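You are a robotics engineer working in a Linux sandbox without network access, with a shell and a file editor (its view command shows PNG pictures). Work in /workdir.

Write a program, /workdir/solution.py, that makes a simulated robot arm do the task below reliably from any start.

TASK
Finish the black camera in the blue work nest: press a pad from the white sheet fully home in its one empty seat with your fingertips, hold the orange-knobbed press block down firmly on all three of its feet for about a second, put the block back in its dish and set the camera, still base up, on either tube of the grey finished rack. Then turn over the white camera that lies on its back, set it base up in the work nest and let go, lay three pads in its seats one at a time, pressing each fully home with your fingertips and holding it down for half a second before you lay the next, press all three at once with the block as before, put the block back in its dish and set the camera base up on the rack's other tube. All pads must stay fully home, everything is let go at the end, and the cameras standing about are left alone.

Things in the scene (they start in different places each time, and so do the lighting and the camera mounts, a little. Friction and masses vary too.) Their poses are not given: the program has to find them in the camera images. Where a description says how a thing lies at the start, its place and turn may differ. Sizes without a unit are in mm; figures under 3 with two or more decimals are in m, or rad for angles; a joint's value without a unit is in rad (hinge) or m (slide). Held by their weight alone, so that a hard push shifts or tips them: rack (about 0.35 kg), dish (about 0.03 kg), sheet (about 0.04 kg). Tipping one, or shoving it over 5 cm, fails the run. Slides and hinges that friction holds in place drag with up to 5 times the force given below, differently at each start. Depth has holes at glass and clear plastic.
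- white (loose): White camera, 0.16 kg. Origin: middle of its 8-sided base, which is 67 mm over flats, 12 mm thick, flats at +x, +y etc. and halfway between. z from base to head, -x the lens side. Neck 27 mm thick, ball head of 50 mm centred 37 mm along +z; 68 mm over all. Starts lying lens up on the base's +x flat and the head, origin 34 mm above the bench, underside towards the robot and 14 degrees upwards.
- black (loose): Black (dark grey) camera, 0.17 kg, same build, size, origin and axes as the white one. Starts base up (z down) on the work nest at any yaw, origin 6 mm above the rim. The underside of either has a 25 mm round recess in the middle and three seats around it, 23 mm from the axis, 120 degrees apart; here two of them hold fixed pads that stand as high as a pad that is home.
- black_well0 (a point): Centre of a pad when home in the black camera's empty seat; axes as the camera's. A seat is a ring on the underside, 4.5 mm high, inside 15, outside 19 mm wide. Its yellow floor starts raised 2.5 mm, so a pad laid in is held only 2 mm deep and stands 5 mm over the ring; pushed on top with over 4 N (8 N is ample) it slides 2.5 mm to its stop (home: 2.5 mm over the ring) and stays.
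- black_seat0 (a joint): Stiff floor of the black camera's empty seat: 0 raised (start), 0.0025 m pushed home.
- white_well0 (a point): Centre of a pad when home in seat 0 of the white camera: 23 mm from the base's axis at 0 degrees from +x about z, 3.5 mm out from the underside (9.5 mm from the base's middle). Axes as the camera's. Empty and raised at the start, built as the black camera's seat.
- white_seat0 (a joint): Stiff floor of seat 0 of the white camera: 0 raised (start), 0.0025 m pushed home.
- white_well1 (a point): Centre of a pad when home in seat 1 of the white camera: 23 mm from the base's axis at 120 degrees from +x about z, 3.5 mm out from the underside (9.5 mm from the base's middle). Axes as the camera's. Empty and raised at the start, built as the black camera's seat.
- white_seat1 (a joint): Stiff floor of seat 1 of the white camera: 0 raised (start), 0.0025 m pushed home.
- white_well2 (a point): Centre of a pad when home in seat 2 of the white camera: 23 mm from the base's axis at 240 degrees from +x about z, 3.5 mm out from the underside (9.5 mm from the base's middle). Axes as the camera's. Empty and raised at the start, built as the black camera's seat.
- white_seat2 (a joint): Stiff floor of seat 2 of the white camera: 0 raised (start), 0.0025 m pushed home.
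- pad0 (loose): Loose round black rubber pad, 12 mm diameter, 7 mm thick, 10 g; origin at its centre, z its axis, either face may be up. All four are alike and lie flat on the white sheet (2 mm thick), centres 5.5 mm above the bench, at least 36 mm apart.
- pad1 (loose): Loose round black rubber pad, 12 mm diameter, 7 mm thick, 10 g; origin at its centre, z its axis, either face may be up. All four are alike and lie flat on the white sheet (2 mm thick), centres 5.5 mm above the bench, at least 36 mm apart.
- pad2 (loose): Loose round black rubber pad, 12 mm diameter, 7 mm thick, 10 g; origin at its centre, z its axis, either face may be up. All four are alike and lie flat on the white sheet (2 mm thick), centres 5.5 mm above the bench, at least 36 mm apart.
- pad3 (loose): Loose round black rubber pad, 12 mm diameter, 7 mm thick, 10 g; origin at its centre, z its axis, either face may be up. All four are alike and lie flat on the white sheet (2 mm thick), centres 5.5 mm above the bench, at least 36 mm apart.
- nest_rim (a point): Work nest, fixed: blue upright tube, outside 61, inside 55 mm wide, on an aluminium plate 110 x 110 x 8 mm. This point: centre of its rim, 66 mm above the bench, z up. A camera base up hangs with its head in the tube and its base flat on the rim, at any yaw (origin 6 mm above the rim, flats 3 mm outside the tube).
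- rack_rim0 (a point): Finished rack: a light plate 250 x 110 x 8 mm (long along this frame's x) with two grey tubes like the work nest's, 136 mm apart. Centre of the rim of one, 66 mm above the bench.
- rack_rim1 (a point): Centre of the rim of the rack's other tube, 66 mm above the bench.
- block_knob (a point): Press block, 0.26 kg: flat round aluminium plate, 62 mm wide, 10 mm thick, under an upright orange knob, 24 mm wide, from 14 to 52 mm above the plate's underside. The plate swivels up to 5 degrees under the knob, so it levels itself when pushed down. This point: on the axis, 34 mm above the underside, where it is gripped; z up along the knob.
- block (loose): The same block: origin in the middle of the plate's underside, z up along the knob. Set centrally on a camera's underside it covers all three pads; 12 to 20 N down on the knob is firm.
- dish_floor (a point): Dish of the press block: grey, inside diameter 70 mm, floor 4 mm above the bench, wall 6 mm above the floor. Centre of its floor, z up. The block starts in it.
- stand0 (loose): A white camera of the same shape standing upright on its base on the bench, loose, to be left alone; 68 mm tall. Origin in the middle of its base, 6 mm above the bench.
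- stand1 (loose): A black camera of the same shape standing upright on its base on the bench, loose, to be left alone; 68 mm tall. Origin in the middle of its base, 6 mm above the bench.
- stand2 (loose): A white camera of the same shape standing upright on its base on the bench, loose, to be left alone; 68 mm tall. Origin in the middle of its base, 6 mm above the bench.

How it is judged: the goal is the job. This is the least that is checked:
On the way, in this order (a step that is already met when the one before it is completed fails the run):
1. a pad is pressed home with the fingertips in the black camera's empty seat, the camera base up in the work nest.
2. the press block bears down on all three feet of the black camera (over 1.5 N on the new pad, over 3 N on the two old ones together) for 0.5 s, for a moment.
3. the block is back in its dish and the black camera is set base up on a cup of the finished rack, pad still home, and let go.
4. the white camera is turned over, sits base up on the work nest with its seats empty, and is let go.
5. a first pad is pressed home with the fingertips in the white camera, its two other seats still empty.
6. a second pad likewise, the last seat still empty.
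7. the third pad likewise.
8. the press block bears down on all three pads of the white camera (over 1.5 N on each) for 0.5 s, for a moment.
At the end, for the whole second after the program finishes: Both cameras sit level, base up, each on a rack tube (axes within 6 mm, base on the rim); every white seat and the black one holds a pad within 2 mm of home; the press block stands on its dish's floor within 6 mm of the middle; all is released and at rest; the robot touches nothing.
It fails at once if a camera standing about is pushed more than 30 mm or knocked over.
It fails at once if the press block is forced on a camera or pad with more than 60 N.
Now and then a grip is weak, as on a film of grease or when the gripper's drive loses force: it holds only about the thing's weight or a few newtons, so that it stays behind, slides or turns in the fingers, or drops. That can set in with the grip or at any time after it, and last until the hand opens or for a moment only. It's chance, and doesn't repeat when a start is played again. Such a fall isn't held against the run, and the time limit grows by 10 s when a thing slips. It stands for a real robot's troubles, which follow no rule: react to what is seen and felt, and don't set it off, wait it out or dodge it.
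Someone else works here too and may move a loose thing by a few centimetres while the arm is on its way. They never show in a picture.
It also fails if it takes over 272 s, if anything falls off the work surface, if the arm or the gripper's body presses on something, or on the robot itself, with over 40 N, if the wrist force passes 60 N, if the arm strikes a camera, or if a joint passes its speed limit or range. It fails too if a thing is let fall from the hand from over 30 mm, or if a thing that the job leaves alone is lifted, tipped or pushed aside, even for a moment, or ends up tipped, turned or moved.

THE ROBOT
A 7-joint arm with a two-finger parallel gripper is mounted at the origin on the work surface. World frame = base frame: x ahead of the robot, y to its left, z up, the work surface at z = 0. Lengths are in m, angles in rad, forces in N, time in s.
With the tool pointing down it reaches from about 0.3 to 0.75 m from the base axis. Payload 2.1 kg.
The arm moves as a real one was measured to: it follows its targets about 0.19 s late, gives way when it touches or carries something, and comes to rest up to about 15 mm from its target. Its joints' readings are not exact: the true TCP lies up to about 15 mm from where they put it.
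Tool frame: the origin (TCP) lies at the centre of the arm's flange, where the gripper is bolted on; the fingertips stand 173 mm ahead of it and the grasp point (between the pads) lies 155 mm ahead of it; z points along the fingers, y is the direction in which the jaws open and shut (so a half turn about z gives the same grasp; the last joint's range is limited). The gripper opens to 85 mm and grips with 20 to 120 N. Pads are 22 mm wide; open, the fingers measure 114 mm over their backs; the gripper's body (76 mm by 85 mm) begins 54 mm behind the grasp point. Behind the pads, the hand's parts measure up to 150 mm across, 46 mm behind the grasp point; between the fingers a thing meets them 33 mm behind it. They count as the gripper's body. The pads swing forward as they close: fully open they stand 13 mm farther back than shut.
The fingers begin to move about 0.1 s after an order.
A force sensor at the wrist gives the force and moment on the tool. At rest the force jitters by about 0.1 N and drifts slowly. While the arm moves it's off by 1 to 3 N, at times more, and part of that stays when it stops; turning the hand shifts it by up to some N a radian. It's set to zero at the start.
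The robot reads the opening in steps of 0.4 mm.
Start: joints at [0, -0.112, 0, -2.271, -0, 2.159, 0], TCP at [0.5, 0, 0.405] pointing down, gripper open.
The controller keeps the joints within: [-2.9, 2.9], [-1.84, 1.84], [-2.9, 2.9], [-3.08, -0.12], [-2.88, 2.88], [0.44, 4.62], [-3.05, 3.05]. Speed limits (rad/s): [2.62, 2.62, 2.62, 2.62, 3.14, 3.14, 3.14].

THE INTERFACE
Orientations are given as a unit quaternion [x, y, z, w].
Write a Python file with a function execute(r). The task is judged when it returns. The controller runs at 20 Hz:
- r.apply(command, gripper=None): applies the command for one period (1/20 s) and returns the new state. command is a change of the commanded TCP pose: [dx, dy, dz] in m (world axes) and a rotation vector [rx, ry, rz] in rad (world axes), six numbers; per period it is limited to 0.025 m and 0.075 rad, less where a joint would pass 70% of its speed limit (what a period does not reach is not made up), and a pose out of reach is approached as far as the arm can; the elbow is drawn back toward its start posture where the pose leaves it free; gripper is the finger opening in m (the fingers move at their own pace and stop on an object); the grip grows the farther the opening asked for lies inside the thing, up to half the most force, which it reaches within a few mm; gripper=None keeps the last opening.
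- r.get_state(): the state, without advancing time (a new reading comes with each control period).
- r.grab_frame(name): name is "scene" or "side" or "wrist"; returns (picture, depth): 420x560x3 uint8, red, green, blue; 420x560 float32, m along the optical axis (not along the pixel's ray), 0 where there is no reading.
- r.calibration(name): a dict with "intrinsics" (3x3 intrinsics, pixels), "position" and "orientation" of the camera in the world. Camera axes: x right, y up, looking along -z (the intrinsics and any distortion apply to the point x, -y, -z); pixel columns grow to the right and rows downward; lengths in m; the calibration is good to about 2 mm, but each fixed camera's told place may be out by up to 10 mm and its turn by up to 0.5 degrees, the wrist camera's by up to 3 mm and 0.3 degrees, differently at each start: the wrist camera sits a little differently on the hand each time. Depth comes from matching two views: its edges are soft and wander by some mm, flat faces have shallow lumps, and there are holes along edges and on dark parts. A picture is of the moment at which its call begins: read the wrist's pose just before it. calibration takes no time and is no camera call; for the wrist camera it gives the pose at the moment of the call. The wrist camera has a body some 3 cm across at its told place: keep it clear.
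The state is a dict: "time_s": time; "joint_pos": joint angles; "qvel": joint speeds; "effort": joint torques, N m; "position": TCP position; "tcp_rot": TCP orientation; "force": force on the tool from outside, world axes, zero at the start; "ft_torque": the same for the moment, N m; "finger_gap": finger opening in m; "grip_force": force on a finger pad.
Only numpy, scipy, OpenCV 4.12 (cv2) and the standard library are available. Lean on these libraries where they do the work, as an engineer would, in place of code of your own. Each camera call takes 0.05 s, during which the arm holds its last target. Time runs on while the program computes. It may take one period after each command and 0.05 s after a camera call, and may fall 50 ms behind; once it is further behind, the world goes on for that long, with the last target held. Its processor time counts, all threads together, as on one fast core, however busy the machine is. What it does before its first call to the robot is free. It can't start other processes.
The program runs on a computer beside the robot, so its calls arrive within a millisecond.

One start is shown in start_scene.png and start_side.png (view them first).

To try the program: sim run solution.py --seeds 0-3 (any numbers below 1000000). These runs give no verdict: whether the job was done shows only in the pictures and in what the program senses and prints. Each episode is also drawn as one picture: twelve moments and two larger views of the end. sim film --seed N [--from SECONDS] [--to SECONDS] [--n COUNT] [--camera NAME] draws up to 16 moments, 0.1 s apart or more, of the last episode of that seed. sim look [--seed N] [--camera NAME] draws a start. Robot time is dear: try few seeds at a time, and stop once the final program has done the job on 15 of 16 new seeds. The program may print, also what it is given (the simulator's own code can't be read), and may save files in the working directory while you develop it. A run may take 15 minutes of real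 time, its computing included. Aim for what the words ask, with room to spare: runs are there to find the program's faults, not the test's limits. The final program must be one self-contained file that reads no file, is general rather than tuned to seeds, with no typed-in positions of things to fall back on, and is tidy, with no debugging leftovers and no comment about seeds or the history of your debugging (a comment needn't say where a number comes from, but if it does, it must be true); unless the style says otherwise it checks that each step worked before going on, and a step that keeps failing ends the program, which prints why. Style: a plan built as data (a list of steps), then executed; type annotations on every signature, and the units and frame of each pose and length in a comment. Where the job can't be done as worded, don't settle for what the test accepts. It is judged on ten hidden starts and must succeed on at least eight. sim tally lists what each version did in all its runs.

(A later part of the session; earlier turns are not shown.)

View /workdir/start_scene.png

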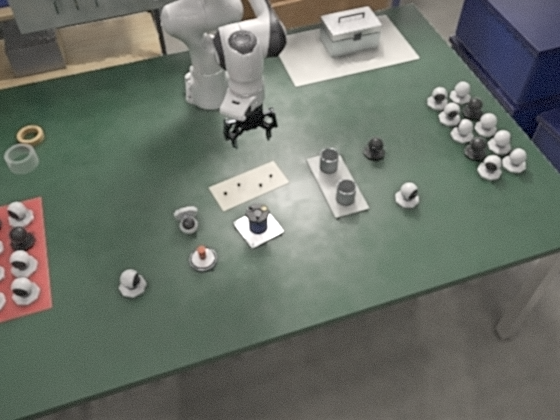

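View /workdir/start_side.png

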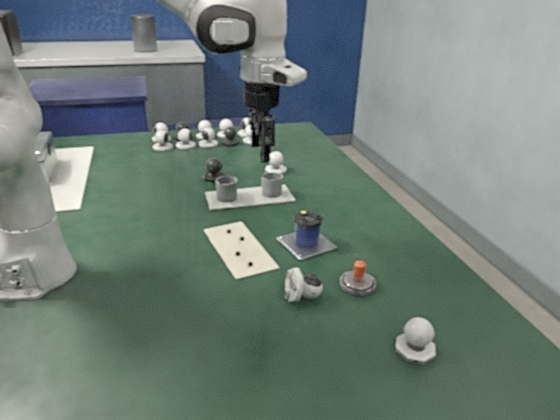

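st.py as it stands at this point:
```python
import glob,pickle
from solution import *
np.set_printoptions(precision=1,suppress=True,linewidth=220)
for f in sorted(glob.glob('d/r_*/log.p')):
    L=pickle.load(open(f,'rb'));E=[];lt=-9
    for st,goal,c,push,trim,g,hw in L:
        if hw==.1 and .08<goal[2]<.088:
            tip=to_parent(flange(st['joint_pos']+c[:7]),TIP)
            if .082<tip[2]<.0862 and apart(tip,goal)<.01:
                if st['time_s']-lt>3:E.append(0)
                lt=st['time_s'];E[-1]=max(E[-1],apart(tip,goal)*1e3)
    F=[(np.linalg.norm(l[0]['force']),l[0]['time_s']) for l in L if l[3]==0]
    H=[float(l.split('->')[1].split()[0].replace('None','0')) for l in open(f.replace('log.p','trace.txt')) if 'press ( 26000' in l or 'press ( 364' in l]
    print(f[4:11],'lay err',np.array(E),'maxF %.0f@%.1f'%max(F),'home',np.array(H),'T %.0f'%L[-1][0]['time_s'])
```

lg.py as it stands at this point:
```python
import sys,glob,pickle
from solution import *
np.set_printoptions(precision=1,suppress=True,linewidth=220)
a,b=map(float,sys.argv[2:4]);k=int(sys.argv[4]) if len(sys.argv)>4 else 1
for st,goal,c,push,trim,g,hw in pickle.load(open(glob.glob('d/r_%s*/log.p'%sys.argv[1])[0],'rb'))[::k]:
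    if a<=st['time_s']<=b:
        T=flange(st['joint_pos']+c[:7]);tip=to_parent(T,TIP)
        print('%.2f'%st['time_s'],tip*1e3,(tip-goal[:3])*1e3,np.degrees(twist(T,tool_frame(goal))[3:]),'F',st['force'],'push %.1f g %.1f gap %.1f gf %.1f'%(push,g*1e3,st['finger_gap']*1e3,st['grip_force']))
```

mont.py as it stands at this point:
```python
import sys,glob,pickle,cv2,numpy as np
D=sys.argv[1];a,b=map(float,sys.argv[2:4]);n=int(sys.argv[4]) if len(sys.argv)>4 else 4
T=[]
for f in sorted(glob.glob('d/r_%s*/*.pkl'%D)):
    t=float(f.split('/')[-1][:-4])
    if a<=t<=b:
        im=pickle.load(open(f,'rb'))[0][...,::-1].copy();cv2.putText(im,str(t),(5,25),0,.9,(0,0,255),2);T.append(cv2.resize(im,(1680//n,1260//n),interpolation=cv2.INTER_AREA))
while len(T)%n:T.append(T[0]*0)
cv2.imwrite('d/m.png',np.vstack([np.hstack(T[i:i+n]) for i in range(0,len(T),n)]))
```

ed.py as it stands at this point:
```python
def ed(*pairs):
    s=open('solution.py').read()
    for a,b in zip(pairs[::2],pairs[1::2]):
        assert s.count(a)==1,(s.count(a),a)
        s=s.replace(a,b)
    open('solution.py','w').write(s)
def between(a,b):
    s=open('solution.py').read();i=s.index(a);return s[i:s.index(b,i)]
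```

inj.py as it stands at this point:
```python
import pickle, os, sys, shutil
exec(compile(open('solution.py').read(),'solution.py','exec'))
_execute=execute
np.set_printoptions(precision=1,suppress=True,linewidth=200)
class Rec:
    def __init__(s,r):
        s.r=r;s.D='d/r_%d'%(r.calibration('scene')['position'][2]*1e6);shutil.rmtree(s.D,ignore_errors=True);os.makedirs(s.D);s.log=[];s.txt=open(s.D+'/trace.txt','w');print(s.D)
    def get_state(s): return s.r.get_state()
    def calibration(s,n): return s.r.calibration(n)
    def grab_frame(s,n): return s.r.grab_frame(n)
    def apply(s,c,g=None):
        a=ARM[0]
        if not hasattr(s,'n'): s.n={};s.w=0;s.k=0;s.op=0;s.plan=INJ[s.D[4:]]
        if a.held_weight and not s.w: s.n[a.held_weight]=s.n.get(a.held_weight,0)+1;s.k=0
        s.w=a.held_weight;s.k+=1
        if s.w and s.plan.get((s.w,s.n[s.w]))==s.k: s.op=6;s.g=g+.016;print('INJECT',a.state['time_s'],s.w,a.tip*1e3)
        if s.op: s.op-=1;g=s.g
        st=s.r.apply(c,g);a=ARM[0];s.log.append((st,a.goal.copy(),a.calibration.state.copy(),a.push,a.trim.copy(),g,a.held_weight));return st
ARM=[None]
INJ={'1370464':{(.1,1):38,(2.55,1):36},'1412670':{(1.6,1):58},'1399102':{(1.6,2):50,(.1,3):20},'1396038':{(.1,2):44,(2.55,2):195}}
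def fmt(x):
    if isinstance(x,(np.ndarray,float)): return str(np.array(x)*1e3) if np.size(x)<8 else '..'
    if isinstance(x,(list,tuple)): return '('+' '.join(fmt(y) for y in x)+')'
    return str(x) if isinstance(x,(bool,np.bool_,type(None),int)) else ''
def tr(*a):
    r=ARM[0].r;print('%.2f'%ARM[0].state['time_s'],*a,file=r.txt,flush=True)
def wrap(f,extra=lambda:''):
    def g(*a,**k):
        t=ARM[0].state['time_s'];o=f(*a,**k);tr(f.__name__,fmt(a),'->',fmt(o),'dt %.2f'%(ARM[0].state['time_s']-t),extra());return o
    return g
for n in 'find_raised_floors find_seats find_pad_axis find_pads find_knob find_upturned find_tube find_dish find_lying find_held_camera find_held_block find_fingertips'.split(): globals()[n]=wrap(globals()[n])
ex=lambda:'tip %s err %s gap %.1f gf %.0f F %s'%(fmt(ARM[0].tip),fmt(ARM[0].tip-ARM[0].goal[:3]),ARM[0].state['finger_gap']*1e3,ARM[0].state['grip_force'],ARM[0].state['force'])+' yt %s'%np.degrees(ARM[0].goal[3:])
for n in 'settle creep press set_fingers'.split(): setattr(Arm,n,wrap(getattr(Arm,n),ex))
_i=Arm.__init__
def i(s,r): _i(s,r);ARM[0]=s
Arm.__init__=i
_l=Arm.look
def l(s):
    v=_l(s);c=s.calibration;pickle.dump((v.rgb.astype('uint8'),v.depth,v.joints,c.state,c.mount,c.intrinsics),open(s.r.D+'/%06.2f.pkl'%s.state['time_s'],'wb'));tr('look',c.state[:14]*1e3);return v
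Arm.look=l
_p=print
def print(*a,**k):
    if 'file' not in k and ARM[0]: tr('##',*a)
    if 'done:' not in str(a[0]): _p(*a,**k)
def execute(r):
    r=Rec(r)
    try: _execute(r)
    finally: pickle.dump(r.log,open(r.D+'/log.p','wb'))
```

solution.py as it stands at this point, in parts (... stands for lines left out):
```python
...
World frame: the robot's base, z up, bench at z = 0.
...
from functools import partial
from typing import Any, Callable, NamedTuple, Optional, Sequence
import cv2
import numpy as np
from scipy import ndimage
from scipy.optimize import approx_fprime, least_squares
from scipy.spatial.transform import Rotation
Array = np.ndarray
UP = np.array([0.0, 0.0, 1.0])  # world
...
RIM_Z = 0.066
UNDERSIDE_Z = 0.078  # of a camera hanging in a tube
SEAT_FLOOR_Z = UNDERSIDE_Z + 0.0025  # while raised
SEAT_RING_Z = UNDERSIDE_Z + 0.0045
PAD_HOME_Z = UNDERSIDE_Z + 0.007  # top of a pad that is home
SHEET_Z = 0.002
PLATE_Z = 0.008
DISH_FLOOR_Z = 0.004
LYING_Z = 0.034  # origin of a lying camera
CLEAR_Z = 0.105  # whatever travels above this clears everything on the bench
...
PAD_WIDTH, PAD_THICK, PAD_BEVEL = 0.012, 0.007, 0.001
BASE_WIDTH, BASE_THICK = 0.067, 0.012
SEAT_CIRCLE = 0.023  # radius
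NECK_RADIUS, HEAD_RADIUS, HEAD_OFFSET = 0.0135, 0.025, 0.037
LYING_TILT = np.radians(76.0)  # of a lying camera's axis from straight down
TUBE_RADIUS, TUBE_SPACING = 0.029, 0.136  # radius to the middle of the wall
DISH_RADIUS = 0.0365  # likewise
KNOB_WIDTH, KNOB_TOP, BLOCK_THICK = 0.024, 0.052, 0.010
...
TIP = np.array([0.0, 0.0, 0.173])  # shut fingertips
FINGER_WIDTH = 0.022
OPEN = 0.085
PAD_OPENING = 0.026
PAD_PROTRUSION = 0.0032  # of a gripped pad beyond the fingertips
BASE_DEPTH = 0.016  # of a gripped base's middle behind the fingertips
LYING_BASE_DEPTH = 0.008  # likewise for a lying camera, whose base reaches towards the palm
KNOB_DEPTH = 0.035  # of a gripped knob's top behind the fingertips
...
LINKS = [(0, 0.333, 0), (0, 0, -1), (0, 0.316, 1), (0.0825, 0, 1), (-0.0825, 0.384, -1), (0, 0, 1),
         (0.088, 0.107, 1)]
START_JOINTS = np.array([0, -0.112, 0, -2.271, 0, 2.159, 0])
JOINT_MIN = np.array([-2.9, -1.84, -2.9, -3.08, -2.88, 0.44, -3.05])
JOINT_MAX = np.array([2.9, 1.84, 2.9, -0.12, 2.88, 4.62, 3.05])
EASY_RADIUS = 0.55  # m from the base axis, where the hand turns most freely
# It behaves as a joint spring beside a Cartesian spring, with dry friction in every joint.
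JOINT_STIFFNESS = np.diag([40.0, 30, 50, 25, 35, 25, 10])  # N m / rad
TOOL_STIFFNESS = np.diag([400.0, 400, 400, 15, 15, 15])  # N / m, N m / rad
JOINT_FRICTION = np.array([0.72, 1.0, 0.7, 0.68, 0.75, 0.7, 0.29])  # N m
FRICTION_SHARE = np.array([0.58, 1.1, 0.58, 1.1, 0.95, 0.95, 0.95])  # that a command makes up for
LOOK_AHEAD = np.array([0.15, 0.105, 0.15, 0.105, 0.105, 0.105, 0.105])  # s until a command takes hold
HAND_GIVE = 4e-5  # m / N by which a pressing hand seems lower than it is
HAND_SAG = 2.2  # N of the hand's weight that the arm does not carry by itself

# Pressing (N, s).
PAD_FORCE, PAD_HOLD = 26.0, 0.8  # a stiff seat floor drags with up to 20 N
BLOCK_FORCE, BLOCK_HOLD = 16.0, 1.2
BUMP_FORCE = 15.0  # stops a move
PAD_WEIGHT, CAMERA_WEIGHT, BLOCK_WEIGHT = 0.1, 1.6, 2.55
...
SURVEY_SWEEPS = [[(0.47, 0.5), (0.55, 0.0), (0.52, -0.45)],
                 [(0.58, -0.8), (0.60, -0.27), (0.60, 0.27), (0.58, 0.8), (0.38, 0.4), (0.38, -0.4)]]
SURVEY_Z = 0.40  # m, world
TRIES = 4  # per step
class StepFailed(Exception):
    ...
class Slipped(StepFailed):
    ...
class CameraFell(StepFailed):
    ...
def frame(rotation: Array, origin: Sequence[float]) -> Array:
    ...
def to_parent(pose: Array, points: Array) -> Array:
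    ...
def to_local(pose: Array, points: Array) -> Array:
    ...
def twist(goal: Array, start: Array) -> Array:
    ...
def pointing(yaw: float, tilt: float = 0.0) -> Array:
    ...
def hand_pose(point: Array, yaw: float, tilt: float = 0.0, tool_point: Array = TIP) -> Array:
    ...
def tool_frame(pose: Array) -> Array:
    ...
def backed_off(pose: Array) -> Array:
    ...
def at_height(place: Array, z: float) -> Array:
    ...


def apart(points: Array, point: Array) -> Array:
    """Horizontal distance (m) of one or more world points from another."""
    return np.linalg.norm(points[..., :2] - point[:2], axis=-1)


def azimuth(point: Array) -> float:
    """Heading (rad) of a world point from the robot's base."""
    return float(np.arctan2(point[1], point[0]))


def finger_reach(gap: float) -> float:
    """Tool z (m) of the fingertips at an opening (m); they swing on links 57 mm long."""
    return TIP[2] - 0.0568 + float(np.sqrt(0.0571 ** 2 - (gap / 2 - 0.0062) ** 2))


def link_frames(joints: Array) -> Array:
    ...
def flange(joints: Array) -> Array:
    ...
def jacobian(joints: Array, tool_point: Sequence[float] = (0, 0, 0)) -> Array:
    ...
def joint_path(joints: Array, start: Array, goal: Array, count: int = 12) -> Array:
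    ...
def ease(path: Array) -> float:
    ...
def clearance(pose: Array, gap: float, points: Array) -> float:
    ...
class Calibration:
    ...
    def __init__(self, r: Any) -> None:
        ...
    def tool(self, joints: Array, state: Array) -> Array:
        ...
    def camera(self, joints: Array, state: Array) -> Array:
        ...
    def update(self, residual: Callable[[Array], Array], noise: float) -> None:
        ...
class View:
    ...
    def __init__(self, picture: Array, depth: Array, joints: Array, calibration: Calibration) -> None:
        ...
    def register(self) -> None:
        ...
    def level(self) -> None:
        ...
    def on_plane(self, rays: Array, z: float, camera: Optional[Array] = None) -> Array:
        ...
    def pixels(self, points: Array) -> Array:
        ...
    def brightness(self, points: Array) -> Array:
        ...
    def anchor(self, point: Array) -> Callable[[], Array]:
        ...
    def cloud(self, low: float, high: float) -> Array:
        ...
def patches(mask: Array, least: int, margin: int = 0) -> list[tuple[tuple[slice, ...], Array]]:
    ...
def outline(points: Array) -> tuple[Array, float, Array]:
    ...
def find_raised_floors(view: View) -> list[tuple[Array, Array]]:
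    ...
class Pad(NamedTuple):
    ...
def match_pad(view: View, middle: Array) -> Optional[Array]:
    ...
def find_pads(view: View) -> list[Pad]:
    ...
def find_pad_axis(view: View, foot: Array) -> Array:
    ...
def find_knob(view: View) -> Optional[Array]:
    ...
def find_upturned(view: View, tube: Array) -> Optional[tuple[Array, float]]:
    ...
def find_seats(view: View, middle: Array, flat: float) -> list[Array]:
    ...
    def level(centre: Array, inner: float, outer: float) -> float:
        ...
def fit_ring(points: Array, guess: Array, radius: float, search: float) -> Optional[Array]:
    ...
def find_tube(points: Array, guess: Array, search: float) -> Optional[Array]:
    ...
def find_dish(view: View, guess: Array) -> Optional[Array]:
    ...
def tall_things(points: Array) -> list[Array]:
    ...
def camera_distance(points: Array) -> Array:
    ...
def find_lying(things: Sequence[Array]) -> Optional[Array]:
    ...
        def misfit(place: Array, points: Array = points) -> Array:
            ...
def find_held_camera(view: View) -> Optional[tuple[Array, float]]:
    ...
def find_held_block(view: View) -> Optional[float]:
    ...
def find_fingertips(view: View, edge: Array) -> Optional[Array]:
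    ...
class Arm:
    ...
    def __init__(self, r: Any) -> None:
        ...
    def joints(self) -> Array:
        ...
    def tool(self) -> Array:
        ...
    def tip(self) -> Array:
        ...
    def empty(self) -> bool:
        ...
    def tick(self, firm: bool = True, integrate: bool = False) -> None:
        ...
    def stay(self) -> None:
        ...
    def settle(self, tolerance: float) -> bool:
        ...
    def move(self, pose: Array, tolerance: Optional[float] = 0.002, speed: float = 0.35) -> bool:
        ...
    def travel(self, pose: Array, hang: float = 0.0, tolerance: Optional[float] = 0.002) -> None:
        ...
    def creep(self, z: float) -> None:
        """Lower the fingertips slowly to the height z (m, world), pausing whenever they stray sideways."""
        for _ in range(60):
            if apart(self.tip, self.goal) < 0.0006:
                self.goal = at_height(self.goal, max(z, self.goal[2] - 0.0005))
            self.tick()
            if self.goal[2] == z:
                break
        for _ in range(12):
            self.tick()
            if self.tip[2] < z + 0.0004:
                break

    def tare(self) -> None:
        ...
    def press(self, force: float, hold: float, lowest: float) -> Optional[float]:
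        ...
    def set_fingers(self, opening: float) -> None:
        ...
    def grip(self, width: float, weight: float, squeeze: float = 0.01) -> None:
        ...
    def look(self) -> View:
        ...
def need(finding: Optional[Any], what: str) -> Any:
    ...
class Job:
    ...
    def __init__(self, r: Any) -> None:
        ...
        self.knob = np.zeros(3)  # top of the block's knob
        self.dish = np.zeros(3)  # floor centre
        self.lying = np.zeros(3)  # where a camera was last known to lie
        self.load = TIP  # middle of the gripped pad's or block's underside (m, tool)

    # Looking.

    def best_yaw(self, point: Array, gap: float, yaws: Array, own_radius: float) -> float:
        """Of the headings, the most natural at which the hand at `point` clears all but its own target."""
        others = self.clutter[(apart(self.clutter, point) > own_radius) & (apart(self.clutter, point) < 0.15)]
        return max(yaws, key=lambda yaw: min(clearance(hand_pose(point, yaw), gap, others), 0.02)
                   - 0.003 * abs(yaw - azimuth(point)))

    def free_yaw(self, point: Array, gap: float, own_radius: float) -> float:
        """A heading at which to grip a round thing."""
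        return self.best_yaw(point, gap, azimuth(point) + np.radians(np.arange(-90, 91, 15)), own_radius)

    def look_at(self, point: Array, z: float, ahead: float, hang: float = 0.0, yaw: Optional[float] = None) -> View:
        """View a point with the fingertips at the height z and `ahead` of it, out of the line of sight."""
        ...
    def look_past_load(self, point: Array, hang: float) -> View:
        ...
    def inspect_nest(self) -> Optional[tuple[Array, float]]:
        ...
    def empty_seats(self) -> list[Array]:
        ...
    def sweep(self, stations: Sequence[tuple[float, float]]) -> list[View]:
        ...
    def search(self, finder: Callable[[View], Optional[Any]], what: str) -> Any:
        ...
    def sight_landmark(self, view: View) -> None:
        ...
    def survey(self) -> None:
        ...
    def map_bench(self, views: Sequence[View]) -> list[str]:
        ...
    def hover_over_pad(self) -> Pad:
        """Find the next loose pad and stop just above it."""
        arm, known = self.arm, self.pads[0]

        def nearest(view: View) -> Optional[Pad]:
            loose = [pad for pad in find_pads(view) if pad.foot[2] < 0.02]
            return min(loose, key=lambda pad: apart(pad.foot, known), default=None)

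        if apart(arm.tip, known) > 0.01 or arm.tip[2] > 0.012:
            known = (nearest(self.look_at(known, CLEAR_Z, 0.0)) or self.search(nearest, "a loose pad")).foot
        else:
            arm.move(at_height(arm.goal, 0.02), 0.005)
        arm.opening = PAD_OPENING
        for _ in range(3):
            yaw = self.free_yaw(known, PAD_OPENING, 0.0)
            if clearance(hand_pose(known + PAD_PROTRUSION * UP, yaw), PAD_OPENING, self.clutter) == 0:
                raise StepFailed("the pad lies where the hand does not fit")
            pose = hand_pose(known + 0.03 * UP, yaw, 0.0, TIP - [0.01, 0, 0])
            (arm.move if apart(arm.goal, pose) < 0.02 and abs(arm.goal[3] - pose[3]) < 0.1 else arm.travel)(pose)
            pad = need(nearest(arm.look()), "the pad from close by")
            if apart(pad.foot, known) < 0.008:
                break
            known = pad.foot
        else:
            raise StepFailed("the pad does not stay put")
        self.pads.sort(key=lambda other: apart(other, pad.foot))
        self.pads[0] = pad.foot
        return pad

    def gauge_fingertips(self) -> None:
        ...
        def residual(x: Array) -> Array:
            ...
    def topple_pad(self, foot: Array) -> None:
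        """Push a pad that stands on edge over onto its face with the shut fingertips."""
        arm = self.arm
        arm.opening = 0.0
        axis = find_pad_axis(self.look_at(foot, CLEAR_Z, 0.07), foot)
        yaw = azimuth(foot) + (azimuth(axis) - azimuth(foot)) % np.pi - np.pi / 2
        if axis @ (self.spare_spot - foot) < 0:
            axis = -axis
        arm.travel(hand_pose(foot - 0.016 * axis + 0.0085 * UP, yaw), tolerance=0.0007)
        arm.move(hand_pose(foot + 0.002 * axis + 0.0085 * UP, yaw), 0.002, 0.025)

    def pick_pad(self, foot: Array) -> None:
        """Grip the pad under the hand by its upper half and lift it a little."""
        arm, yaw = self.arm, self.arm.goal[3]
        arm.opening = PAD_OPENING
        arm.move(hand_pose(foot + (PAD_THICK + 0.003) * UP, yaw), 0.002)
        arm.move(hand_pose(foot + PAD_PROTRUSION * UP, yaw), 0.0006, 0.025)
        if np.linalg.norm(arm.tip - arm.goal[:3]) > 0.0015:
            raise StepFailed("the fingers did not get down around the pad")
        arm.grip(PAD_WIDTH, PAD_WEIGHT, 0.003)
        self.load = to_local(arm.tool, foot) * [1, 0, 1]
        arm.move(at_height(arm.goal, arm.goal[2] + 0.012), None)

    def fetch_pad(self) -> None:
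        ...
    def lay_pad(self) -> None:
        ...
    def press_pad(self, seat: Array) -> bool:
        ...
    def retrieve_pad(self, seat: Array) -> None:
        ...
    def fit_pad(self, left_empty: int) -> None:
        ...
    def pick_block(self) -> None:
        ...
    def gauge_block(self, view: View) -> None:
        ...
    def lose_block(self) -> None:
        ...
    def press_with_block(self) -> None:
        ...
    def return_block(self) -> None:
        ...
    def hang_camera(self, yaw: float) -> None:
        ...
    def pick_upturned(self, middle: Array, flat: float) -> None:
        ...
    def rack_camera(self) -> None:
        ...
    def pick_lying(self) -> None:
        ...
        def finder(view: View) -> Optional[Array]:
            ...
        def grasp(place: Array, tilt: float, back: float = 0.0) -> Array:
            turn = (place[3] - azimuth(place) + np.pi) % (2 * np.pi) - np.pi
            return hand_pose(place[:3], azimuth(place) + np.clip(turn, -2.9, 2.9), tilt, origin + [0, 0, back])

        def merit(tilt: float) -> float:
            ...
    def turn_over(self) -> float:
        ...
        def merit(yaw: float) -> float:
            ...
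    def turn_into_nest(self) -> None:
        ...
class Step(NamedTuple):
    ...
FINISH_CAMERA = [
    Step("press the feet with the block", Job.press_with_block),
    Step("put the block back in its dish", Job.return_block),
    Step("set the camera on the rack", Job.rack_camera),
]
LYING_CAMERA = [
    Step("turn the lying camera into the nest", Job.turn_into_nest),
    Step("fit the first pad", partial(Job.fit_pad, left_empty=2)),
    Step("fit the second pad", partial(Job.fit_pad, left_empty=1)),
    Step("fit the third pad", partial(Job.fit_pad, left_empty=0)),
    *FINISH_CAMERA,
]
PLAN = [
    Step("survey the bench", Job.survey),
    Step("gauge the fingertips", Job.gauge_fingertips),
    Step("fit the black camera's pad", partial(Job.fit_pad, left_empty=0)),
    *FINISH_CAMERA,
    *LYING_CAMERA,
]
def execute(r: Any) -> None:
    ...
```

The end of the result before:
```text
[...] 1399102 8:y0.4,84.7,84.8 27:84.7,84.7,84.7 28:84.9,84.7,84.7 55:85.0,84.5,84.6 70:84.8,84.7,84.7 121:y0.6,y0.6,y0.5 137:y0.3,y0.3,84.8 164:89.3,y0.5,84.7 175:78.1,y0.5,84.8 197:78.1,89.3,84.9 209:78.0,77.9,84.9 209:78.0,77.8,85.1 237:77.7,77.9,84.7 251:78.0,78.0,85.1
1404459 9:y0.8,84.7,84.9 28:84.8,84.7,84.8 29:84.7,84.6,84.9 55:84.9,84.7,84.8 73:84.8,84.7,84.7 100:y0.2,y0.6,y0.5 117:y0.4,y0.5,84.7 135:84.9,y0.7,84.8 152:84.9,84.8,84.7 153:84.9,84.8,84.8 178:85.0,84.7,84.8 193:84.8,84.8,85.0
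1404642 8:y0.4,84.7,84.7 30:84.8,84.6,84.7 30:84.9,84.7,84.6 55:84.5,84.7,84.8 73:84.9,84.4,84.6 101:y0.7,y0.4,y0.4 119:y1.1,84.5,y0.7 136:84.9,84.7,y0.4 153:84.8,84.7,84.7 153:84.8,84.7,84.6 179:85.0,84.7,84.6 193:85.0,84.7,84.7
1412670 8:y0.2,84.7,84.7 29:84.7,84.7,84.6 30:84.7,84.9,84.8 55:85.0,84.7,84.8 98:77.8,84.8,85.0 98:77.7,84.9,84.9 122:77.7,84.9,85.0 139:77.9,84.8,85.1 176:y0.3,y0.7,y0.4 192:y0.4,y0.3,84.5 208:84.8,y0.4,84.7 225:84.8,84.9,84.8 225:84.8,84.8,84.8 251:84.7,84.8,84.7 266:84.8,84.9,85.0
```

```bash
cd /workdir; rm -rf d/r_*; sed -i "s/^INJ=.*/INJ={'1370464':{(.1,1):26,(1.6,1):16},'1412670':{(.1,2):28,(2.55,1):14},'1399102':{(.1,3):20,(1.6,3):130},'1396038':{(.1,2):30,(2.55,2):185}}/" inj.py; time sim run inj.py --seeds 0,1,3,4; python3 st.py; grep "find_pad_axis" d/r_*/trace.txt; for f in d/r_*/trace.txt; do grep find_seats $f | tail -1; done
```

```text
seed 0: ran (156.21 s, 0.41 s of it while the program computed)
  peaks (forces smoothed over 0.04 s; joint_speed as a share of its limit): {'wrist_N': 28.1, 'joint_speed': 0.32}
  printed:
    d/r_1412670
    INJECT 35.0083 2.55 [ 580.5 -183.8   79. ]
     36.4 s  failed to press the feet with the block: it slipped out of the fingers
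    INJECT 110.7083 0.1 [437.2  -1.6 106.6]
    111.4 s  failed to fit the first pad: it slipped out of the fingers
    124.8 s  failed to fit the first pad: the pad stands on edge
    140.7 s  failed to fit the first pad: the pad stands on edge
    154.8 s  failed to fit the first pad: the pad stands on edge
    Stopping: could not fit the first pad in 4 tries.
seed 1: ran (70.81 s, 0.31 s of it while the program computed)
  peaks (forces smoothed over 0.04 s; joint_speed as a share of its limit): {'wrist_N': 4.32, 'joint_speed': 0.31}
  printed:
    d/r_1370464
    INJECT 19.2083 0.1 [467.7 -58.1 107.4]
     19.9 s  failed to fit the black camera's pad: it slipped out of the fingers
     34.2 s  failed to fit the black camera's pad: the pad stands on edge
     51.1 s  failed to fit the black camera's pad: the pad stands on edge
     69.5 s  failed to fit the black camera's pad: the pad stands on edge
    Stopping: could not fit the black camera's pad in 4 tries.
seed 3: ran (129.37 s, 0.33 s of it while the program computed)
  peaks (forces smoothed over 0.04 s; joint_speed as a share of its limit): {'wrist_N': 27.62, 'joint_speed': 0.35}; upsets: ['rack was moved 25 mm at 10.7 s']
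  printed:
    d/r_1396038
    INJECT 110.925 0.1 [442.4  63.  104.5]
    111.6 s  failed to fit the first pad: it slipped out of the fingers
    117.9 s  failed to fit the first pad: the fingers did not get down around the pad
    122.8 s  failed to fit the first pad: the fingers did not get down around the pad
    128.1 s  failed to fit the first pad: the fingers did not get down around the pad
    Stopping: could not fit the first pad in 4 tries.
seed 4: ran (165.18 s, 0.53 s of it while the program computed)
  peaks (forces smoothed over 0.04 s; joint_speed as a share of its limit): {'wrist_N': 28.05, 'joint_speed': 0.33}
  printed:
    d/r_1399102
    INJECT 116.4667 0.1 [426.1 -51.2  71.3]
    117.1 s  failed to fit the second pad: it slipped out of the fingers
    132.9 s  failed to fit the second pad: the pad stands on edge
    149.3 s  failed to fit the second pad: the pad stands on edge
    163.7 s  failed to fit the second pad: the pad stands on edge
    Stopping: could not fit the second pad in 4 tries.
seed 0 drawn, picture: /workdir/pics/film_34_0.png
seed 1 drawn, picture: /workdir/pics/film_34_1.png
seed 3 drawn, picture: /workdir/pics/film_34_3.png
seed 4 drawn, picture: /workdir/pics/film_34_4.png
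4 run
1370464 lay err [] maxF 5@20.0 home [] T 69
1396038 lay err [0.4] maxF 12@28.6 home [84.8] T 128
1399102 lay err [0.3 0.4] maxF 13@25.8 home [84.8 85.1] T 164
1412670 lay err [0.2] maxF 12@26.8 home [84.8] T 155
d/r_1370464/trace.txt:24.66 find_pad_axis ( [453.4 -61.6   2. ]) -> [-924.1 -382.     0. ] dt 0.00 
d/r_1370464/trace.txt:39.21 find_pad_axis ( [462.6 -58.6   2. ]) -> [-915.3 -402.8    0. ] dt 0.00 
d/r_1370464/trace.txt:57.11 find_pad_axis ( [471.5 -55.4   2. ]) -> [-905.5 -424.3    0. ] dt 0.00 
d/r_1399102/trace.txt:121.22 find_pad_axis ( [437.7 -47.    2. ]) -> [-883.2 -469.     0. ] dt 0.00 
d/r_1399102/trace.txt:137.92 find_pad_axis ( [430.2 -52.    2. ]) -> [-898.9 -438.2    0. ] dt 0.00 
d/r_1399102/trace.txt:154.32 find_pad_axis ( [422.3 -56.1   2. ]) -> [-913.4 -407.     0. ] dt 0.00 
d/r_1412670/trace.txt:116.31 find_pad_axis ( [442.9  -7.3   2. ]) -> [ 651.6 -758.6    0. ] dt 0.00 
d/r_1412670/trace.txt:129.76 find_pad_axis ( [436.6   0.7   2. ]) -> [ 682.9 -730.5    0. ] dt 0.00 
d/r_1412670/trace.txt:145.66 find_pad_axis ( [430.7   8.    2. ]) -> [-712.1  702.1    0. ] dt 0.00 
8.36 find_seats ( [518.9  66.9  78. ] 593.4119456780721) -> ([541.1  62.4  80.5] [511.4  88.7  84.7] [503.8  49.5  84.9]) dt 0.00 
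104.28 find_seats ( [634.7   2.9  78. ] 349.0658503988659) -> ([642.9 -18.2  80.5] [649.3  21.1  80.5] [612.1   7.   80.5]) dt 0.00 
110.77 find_seats ( [553.8 -29.5  78. ] 383.9724354387525) -> ([544.4 -50.7  80.5] [576.6 -26.7  85.1] [539.6 -11.1  80.5]) dt 0.00 
104.51 find_seats ( [560.   86.7  78. ] 488.6921905584123) -> ([548.7 107.2  80.5] [547.4  67.4  80.5] [582.5  86.4  80.5]) dt 0.00 

real	3m8.477s
user	0m0.022s
sys	0m0.009s
```

```bash
cd /workdir; f(){ awk "\$1>$2&&\$1<$3" d/r_$1*/trace.txt | grep -v " look " | cut -c1-230; echo; }; f 1396 111 123; f 1399 120 133; python3 lg.py 1396 115.6 117.9 3 | cut -c1-110; python3 mont.py 1399 117.2 133; cp d/m.png d/a.png;python3 mont.py 1396 111.7 121;python3 -c "
import cv2,numpy as np
cv2.imwrite('d/m.png',np.vstack([cv2.imread('d/%s.png'%x) for x in 'am']))"
```

View /workdir/d/m.png

```text
111.58 ## 111.6 s  failed to fit the first pad: it slipped out of the fingers
112.33 settle ( 2.0) -> True dt 0.50 tip [528.2  46.  104.7] err [ 1.4 -0.7 -0.3] gap 8.9 gf 0 F [-0.1  0.3 -0.5] yt [5.1 0. ]
112.38 find_pads () -> (([481.8  90.9   2. ] 6.91364286467433) ([480.2 107.1   2. ] 6.980237551033497) ([479.5 156.7   2. ] 6.741913966834545)) dt 0.00 
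113.22 settle ( 12.0) -> True dt 0.20 tip [491.5  93.4 104.4] err [-0.1  0.6 -0.6] gap 25.9 gf 0 F [-1.   0.8 -0.2] yt [10.7  0. ]
114.42 settle ( 2.0) -> True dt 0.50 tip [491.7  93.3  31.9] err [ 0.1  0.5 -0.1] gap 25.9 gf 0 F [-0.5  0.  -0.6] yt [10.7  0. ]
114.47 find_pads () -> (([481.6  90.6   2. ] 6.967702880501747) ([480.  106.9   2. ] 6.936873309314251) ([479.3 156.4   2. ] 6.950418930500746)) dt 0.00 
115.22 settle ( 2.0) -> True dt 0.30 tip [480.9  90.9  11.3] err [-0.7  0.3 -0.7] gap 25.9 gf 0 F [ 0.2 -0.1 -0.7] yt [10.7  0. ]
117.92 settle ( 0.6) -> False dt 2.25 tip [483.   91.2   8.4] err [1.5 0.6 3.2] gap 25.9 gf 2 F [-0.7 -0.1  3.9] yt [10.7  0. ]
117.92 ## 117.9 s  failed to fit the first pad: the fingers did not get down around the pad
118.53 settle ( 5.0) -> True dt 0.30 tip [481.3  90.4  18.6] err [-0.2 -0.2 -1.4] gap 25.9 gf 0 F [-0.4 -0.1  0.2] yt [10.7  0. ]
119.22 settle ( 2.0) -> True dt 0.35 tip [490.8  92.2  31.1] err [-0.6 -0.2 -0.9] gap 25.9 gf 0 F [-0.2  0.1 -0.6] yt [10.7  0. ]
119.28 find_pads () -> (([482.5  90.8   2. ] 6.941567175090313) ([480.5 156.6   2. ] 6.981530226767063)) dt 0.00 
120.12 settle ( 2.0) -> True dt 0.40 tip [481.5  90.4  10.7] err [-1.1 -0.4 -1.3] gap 25.9 gf 0 F [ 0.1  0.3 -0.5] yt [10.7  0. ]
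122.83 settle ( 0.6) -> False dt 2.25 tip [483.2  90.8   8.4] err [0.7 0.  3.2] gap 25.9 gf 2 F [-1.7  0.2  4.8] yt [10.7  0. ]
122.83 ## 122.8 s  failed to fit the first pad: the fingers did not get down around the pad

120.17 settle ( 12.0) -> True dt 0.25 tip [450.2 -48.9 107.7] err [ 3.2 -0.3  2.7] gap 0.0 gf 0 F [0.2 0.1 0.2] yt [-6.2  0. ]
121.17 settle ( 2.0) -> True dt 0.35 tip [507.  -55.1 104.1] err [-0.3 -0.6 -0.9] gap 0.0 gf 0 F [0.5 0.2 0.2] yt [-6.1  0. ]
121.22 find_pad_axis ( [437.7 -47.    2. ]) -> [-883.2 -469.     0. ] dt 0.00 
122.87 settle ( 12.0) -> True dt 0.10 tip [451.9 -40.4 104.5] err [ 0.1 -0.9 -0.5] gap 0.0 gf 0 F [-1.   1.5  0.2] yt [-62.   0.]
125.37 settle ( 0.7) -> True dt 1.70 tip [451.6 -39.9  10.3] err [-0.2 -0.4 -0.2] gap 0.0 gf 0 F [0.3 1.8 0.1] yt [-62.   0.]
127.92 settle ( 2.0) -> True dt 1.45 tip [436.4 -46.1  10.6] err [0.5 1.9 0.1] gap -0.0 gf 0 F [0.8 2.1 0.5] yt [-62.   0.]
128.42 settle ( 5.0) -> True dt 0.25 tip [436.4 -46.4  19.3] err [ 0.5  1.5 -0.7] gap 0.0 gf 0 F [0.4 1.5 0.5] yt [-62.   0.]
129.37 settle ( 12.0) -> True dt 0.20 tip [439.1 -47.7 107.9] err [3.2 0.3 2.9] gap 25.9 gf 0 F [-0.5  1.6  1.2] yt [-62.   0.]
130.97 settle ( 12.0) -> True dt 0.10 tip [448.  -48.7 104.7] err [ 0.3 -0.6 -0.3] gap 25.9 gf 0 F [0.6 0.2 0.3] yt [-6.1  0. ]
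132.22 settle ( 2.0) -> True dt 0.55 tip [447.8 -48.9  31.9] err [ 0.2 -0.8 -0.1] gap 25.9 gf 0 F [0.6 0.2 0.5] yt [-6.1  0. ]
132.27 find_pads () -> (([ 412.5 -101.9    2. ] 7.013393100351095) ([430.1 -52.    2. ] 11.300280690193176)) dt 0.00 
132.87 settle ( 2.0) -> True dt 0.30 tip [440.9 -51.5  31.8] err [ 0.9  1.6 -0.2] gap 25.9 gf 0 F [ 0.8  0.3 -0.1] yt [-6.9  0. ]
132.92 find_pads () -> (([ 412.5 -102.     2. ] 7.108137011528015) ([429.9 -52.1   2. ] 11.02830097079277)) dt 0.00 
132.92 ## 132.9 s  failed to fit the second pad: the pad stands on edge

115.72 [482.8  91.3   8.5] [1.2 0.7 3.3] [ 0.3  0.1 -0.1] F [-0.3 -0.6  2.2] push 0.0 g 26.0 gap 25.9 gf 1.3
115.88 [483.   91.3   8.5] [1.4 0.7 3.3] [ 0.3  0.1 -0. ] F [-0.6 -0.5  3. ] push 0.0 g 26.0 gap 25.9 gf 1.6
116.03 [483.1  91.2   8.4] [1.5 0.6 3.2] [ 0.3  0.1 -0.1] F [-0.7 -0.2  2.8] push 0.0 g 26.0 gap 25.9 gf 1.7
116.17 [483.   91.3   8.4] [1.4 0.7 3.2] [ 0.2  0.1 -0. ] F [-0.9 -0.4  3. ] push 0.0 g 26.0 gap 25.9 gf 1.7
116.33 [483.1  91.3   8.5] [1.5 0.7 3.3] [ 0.2  0.1 -0. ] F [-1.  -0.4  3.2] push 0.0 g 26.0 gap 25.9 gf 1.7
116.47 [483.1  91.3   8.5] [1.5 0.7 3.3] [ 0.2  0.1 -0. ] F [-0.9 -0.6  3. ] push 0.0 g 26.0 gap 25.9 gf 1.7
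116.62 [483.   91.3   8.4] [1.4 0.7 3.2] [ 0.2  0.1 -0. ] F [-1.3  0.   3.3] push 0.0 g 26.0 gap 25.9 gf 1.8
116.78 [483.   91.2   8.4] [1.5 0.6 3.2] [ 0.2  0.1 -0. ] F [-1.  -0.   3.3] push 0.0 g 26.0 gap 25.9 gf 1.8
116.92 [483.   91.2   8.5] [1.5 0.6 3.3] [ 0.2  0.1 -0. ] F [-0.8  0.1  3.2] push 0.0 g 26.0 gap 25.9 gf 1.8
117.08 [483.   91.2   8.4] [1.4 0.6 3.2] [ 0.2  0.1 -0. ] F [-0.8 -0.   3.4] push 0.0 g 26.0 gap 25.9 gf 1.8
117.22 [483.   91.2   8.4] [1.4 0.6 3.2] [ 0.2  0.1 -0. ] F [-0.6 -0.2  3.3] push 0.0 g 26.0 gap 25.9 gf 1.8
117.38 [483.   91.2   8.4] [1.4 0.6 3.2] [ 0.2  0.1 -0. ] F [-0.9  0.1  3.8] push 0.0 g 26.0 gap 25.9 gf 1.9
117.53 [483.   91.2   8.5] [1.5 0.6 3.3] [ 0.2  0.1 -0. ] F [-0.9 -0.1  3.9] push 0.0 g 26.0 gap 25.9 gf 1.9
117.67 [483.   91.2   8.4] [1.4 0.6 3.2] [ 0.2  0.1 -0. ] F [-0.8 -0.3  4. ] push 0.0 g 26.0 gap 25.9 gf 2.0
117.83 [483.   91.2   8.5] [1.5 0.6 3.3] [ 0.2  0.1 -0. ] F [-0.7 -0.1  3.8] push 0.0 g 26.0 gap 25.9 gf 2.0
```

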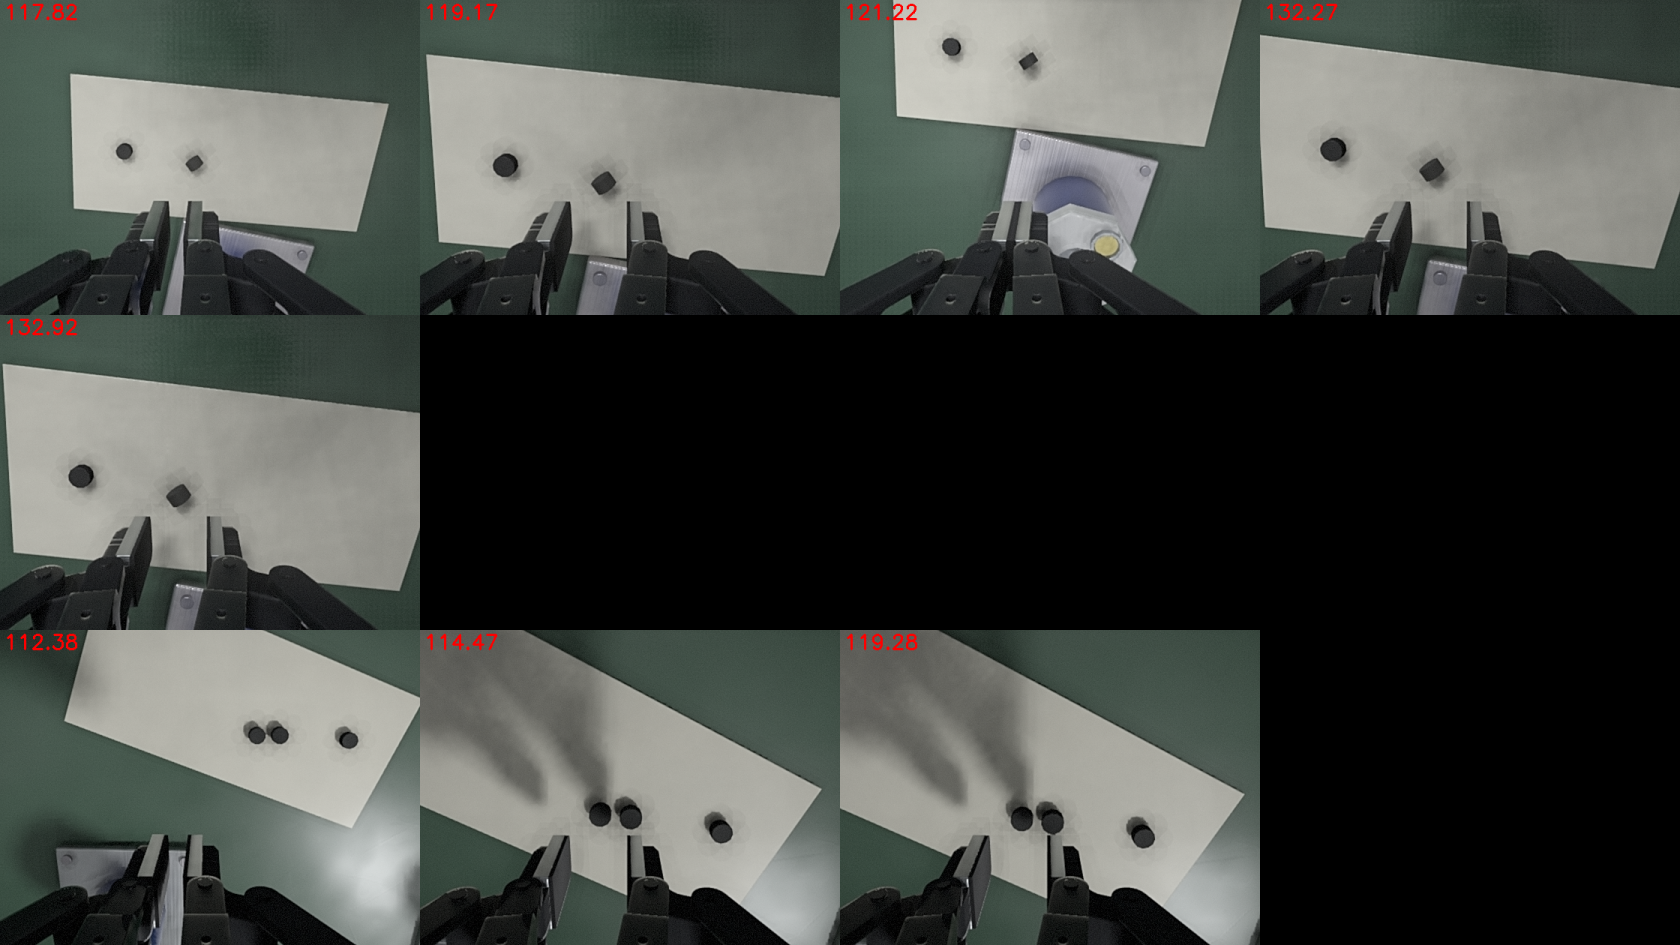

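```bash
cd /workdir; python3 - <<'E'
from ed import *
ed(between('        """Push a pad that stands','    def pick_pad'),'''        """Take a pad that stands on edge across its rim, lean it over and let it tip onto its face."""
        arm = self.arm
        axis = find_pad_axis(self.look_at(foot, CLEAR_Z, 0.07), foot)
        yaw = azimuth(foot) + (azimuth(axis) - azimuth(foot)) % np.pi
        leaning = max((hand_pose(foot + 0.011 * UP, heading, -0.8) for heading in (yaw, yaw - np.pi)),
                      key=lambda pose: min(clearance(pose, PAD_OPENING, self.clutter), 0.01)
                      - 0.002 * abs(pose[3] - azimuth(foot)))
        arm.travel(hand_pose(foot + 0.02 * UP, leaning[3]))
        self.pick_pad(foot)
        arm.move(at_height(leaning, leaning[2] + 0.02), 0.003)
        arm.move(leaning, 0.002, 0.04)
        arm.set_fingers(PAD_OPENING)
        arm.move(at_height(leaning, CLEAR_Z), 0.012)

''','''gap: float, yaws: Array, own_radius: float) -> float:
        """Of the headings, the most natural at which the hand at `point` clears all but its own target."""
''','''gap: float, yaws: Array, own_radius: float, extra: Sequence[Array] = ()) -> float:
        """The most natural of the headings at which the hand clears `extra` points and all but its target."""
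''','''        return max(yaws, key''','''        others = np.vstack([others, *extra])
        return max(yaws, key''','gap: float, own_radius: float) -> float:','gap: float, own_radius: float, extra: Sequence[Array] = ()) -> float:','91, 15)), own_radius)','91, 15)), own_radius, extra)',
'''        arm, known = self.arm, self.pads[0]
''','''        arm, known = self.arm, self.pads[0]
        loose: list[Pad] = []
''','            loose = [pad for','            loose[:] = [pad for',
'''            yaw = self.free_yaw(known, PAD_OPENING, 0.0)
''','''            crowd = [other.foot + PAD_THICK * UP for other in loose if 0.005 < apart(other.foot, known) < 0.03]
            yaw = self.free_yaw(known, PAD_OPENING, 0.0, [known + 1.4 * (other - known) for other in crowd])
''','[0.58, 1.1, 0.58,','[0.65, 1.1, 0.65,',
'''            if apart(self.tip, self.goal) < 0.0006:
                self.goal = at_height(self.goal, max(z, self.goal[2] - 0.0005))
            self.tick()
''','''            astray = bool(apart(self.tip, self.goal) > 0.0006)
            if not astray:
                self.goal = at_height(self.goal, max(z, self.goal[2] - 0.0005))
            self.tick(integrate=astray)
''')
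ed('''            crowd = [other.foot + PAD_THICK * UP for other in loose if 0.005 < apart(other.foot, known) < 0.03]
            yaw = self.free_yaw(known, PAD_OPENING, 0.0, [known + 1.4 * (other - known) for other in crowd])
''','''            yaw = self.free_yaw(known, PAD_OPENING, 0.0)
            for other in loose:
                if 0.005 < apart(other.foot, known) < 0.03:  # keep the fingers off a close neighbour
                    yaw = azimuth(known) + (azimuth(other.foot - known) - azimuth(known) + np.pi / 2) % np.pi - np.pi / 2
''','''gap: float, yaws: Array, own_radius: float, extra: Sequence[Array] = ()) -> float:
        """The most natural of the headings at which the hand clears `extra` points and all but its target."""
''','''gap: float, yaws: Array, own_radius: float) -> float:
        """The most natural of the headings at which the hand clears all beyond `own_radius` (m) of a point."""
''','        others = np.vstack([others, *extra])\n','',', extra: Sequence[Array] = ()) -> float:',') -> float:','own_radius, extra)','own_radius)',
'azimuth(known) + (azimuth(other.foot - known) - azimuth(known) + np.pi / 2) % np.pi - np.pi / 2','nearest_turn(azimuth(other.foot - known), azimuth(known), np.pi)',
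'azimuth(foot) + (azimuth(axis) - azimuth(foot)) % np.pi','nearest_turn(azimuth(axis), azimuth(foot) + np.pi / 2, np.pi)',
'(place[3] - azimuth(place) + np.pi) % (2 * np.pi) - np.pi','nearest_turn(place[3] - azimuth(place), 0.0, 2 * np.pi)',
'def finger_reach','''def nearest_turn(angle: float, wanted: float, period: float) -> float:
    """The angle (rad) shifted by whole periods to lie nearest the wanted one."""
    return angle - period * round((angle - wanted) / period)


def finger_reach''')
E
rm -rf d/r_*; time sim run inj.py --seeds 0,1,3,4; python3 st.py; for f in d/r_*/trace.txt; do grep find_seats $f | tail -1; done
```

```text
seed 0: ran (200.98 s, 0.43 s of it while the program computed)
  peaks (forces smoothed over 0.04 s; joint_speed as a share of its limit): {'wrist_N': 27.67, 'joint_speed': 0.32}
  printed:
    d/r_1412670
    INJECT 34.8 2.55 [ 580.5 -185.    79. ]
     36.1 s  failed to press the feet with the block: it slipped out of the fingers
    INJECT 109.55 0.1 [437.3  -1.  106.8]
    110.2 s  failed to fit the first pad: it slipped out of the fingers
    Job finished.
seed 1: ran (134.45 s, 0.35 s of it while the program computed)
  peaks (forces smoothed over 0.04 s; joint_speed as a share of its limit): {'wrist_N': 27.61, 'joint_speed': 0.43}
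  printed:
    d/r_1370464
    INJECT 19.1667 0.1 [467.9 -58.1 107.4]
     19.8 s  failed to fit the black camera's pad: it slipped out of the fingers
     36.4 s  failed to fit the black camera's pad: the pad stands on edge
    INJECT 110.5167 1.6 [517.6  70.6  78.1]
    111.2 s  failed to set the camera on the rack: it slipped out of the fingers
    126.7 s  failed to set the camera on the rack: a pad of the racked camera is not home
    129.9 s  failed to set the camera on the rack: a pad of the racked camera is not home
    133.0 s  failed to set the camera on the rack: a pad of the racked camera is not home
    Stopping: could not set the camera on the rack in 4 tries.
seed 3: ran (250.17 s, 0.42 s of it while the program computed)
  peaks (forces smoothed over 0.04 s; joint_speed as a share of its limit): {'wrist_N': 27.68, 'joint_speed': 0.35}; upsets: ['rack was moved 25 mm at 10.7 s']
  printed:
    d/r_1396038
    INJECT 115.075 0.1 [442.2  60.1 104.5]
    115.7 s  failed to fit the first pad: it slipped out of the fingers
    INJECT 192.875 2.55 [ 645.  -222.3  130.5]
    194.2 s  failed to put the block back in its dish: it slipped out of the fingers
    214.6 s  failed to put the block back in its dish: could not see the block anywhere on the bench
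    228.8 s  failed to put the block back in its dish: the fingers did not get down around the knob
    248.7 s  failed to put the block back in its dish: could not see the block anywhere on the bench
    Stopping: could not put the block back in its dish in 4 tries.
seed 4: ran (141.93 s, 0.33 s of it while the program computed)
  peaks (forces smoothed over 0.04 s; joint_speed as a share of its limit): {'wrist_N': 28.08, 'joint_speed': 0.4}
  printed:
    d/r_1399102
    INJECT 119.6 0.1 [425.3 -51.9  71.3]
    120.2 s  failed to fit the second pad: it slipped out of the fingers
    140.6 s  failed to fit the second pad: the way is out of the arm's reach
    140.6 s  failed to fit the second pad: the way is out of the arm's reach
    140.6 s  failed to fit the second pad: the way is out of the arm's reach
    Stopping: could not fit the second pad in 4 tries.
seed 0 drawn, picture: /workdir/pics/film_38_0.png
seed 1 drawn, picture: /workdir/pics/film_38_1.png
seed 3 drawn, picture: /workdir/pics/film_38_3.png
seed 4 drawn, picture: /workdir/pics/film_38_4.png
4 run
1370464 lay err [0.7] maxF 13@82.2 home [84.8] T 133
1396038 lay err [0.3 0.4 0.4 0.4] maxF 12@129.8 home [84.8 84.6 84.7 84.7] T 249
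1399102 lay err [0.4 0.3] maxF 12@26.2 home [84.9 84.9] T 141
1412670 lay err [0.2 0.5 0.5 0.9] maxF 12@27.1 home [84.9 85.1 85.1 85.1] T 199
133.02 find_seats ( [501.5 299.7  78. ] 541.0520681182421) -> ([523.8 294.2  89.1] [495.1 321.9  84.7] [485.5 283.2  84.7]) dt 0.00 
178.18 find_seats ( [633.8   2.5  78. ] 104.71975511965978) -> ([648.3  20.4  85.1] [611.1   6.1  84.5] [642.1 -19.   84.8]) dt 0.00 
113.85 find_seats ( [554.2 -30.5  78. ] 628.3185307179587) -> ([567.7 -49.1  84.9] [563.   -9.3  80.5] [531.  -33.2  80.5]) dt 0.00 
199.45 find_seats ( [405.4 410.4  78. ] 0.0) -> ([389.1 426.6  84.7] [399.4 388.2  85. ] [427.6 416.3  84.9]) dt 0.00 

real	4m33.113s
user	0m0.030s
sys	0m0.004s
```

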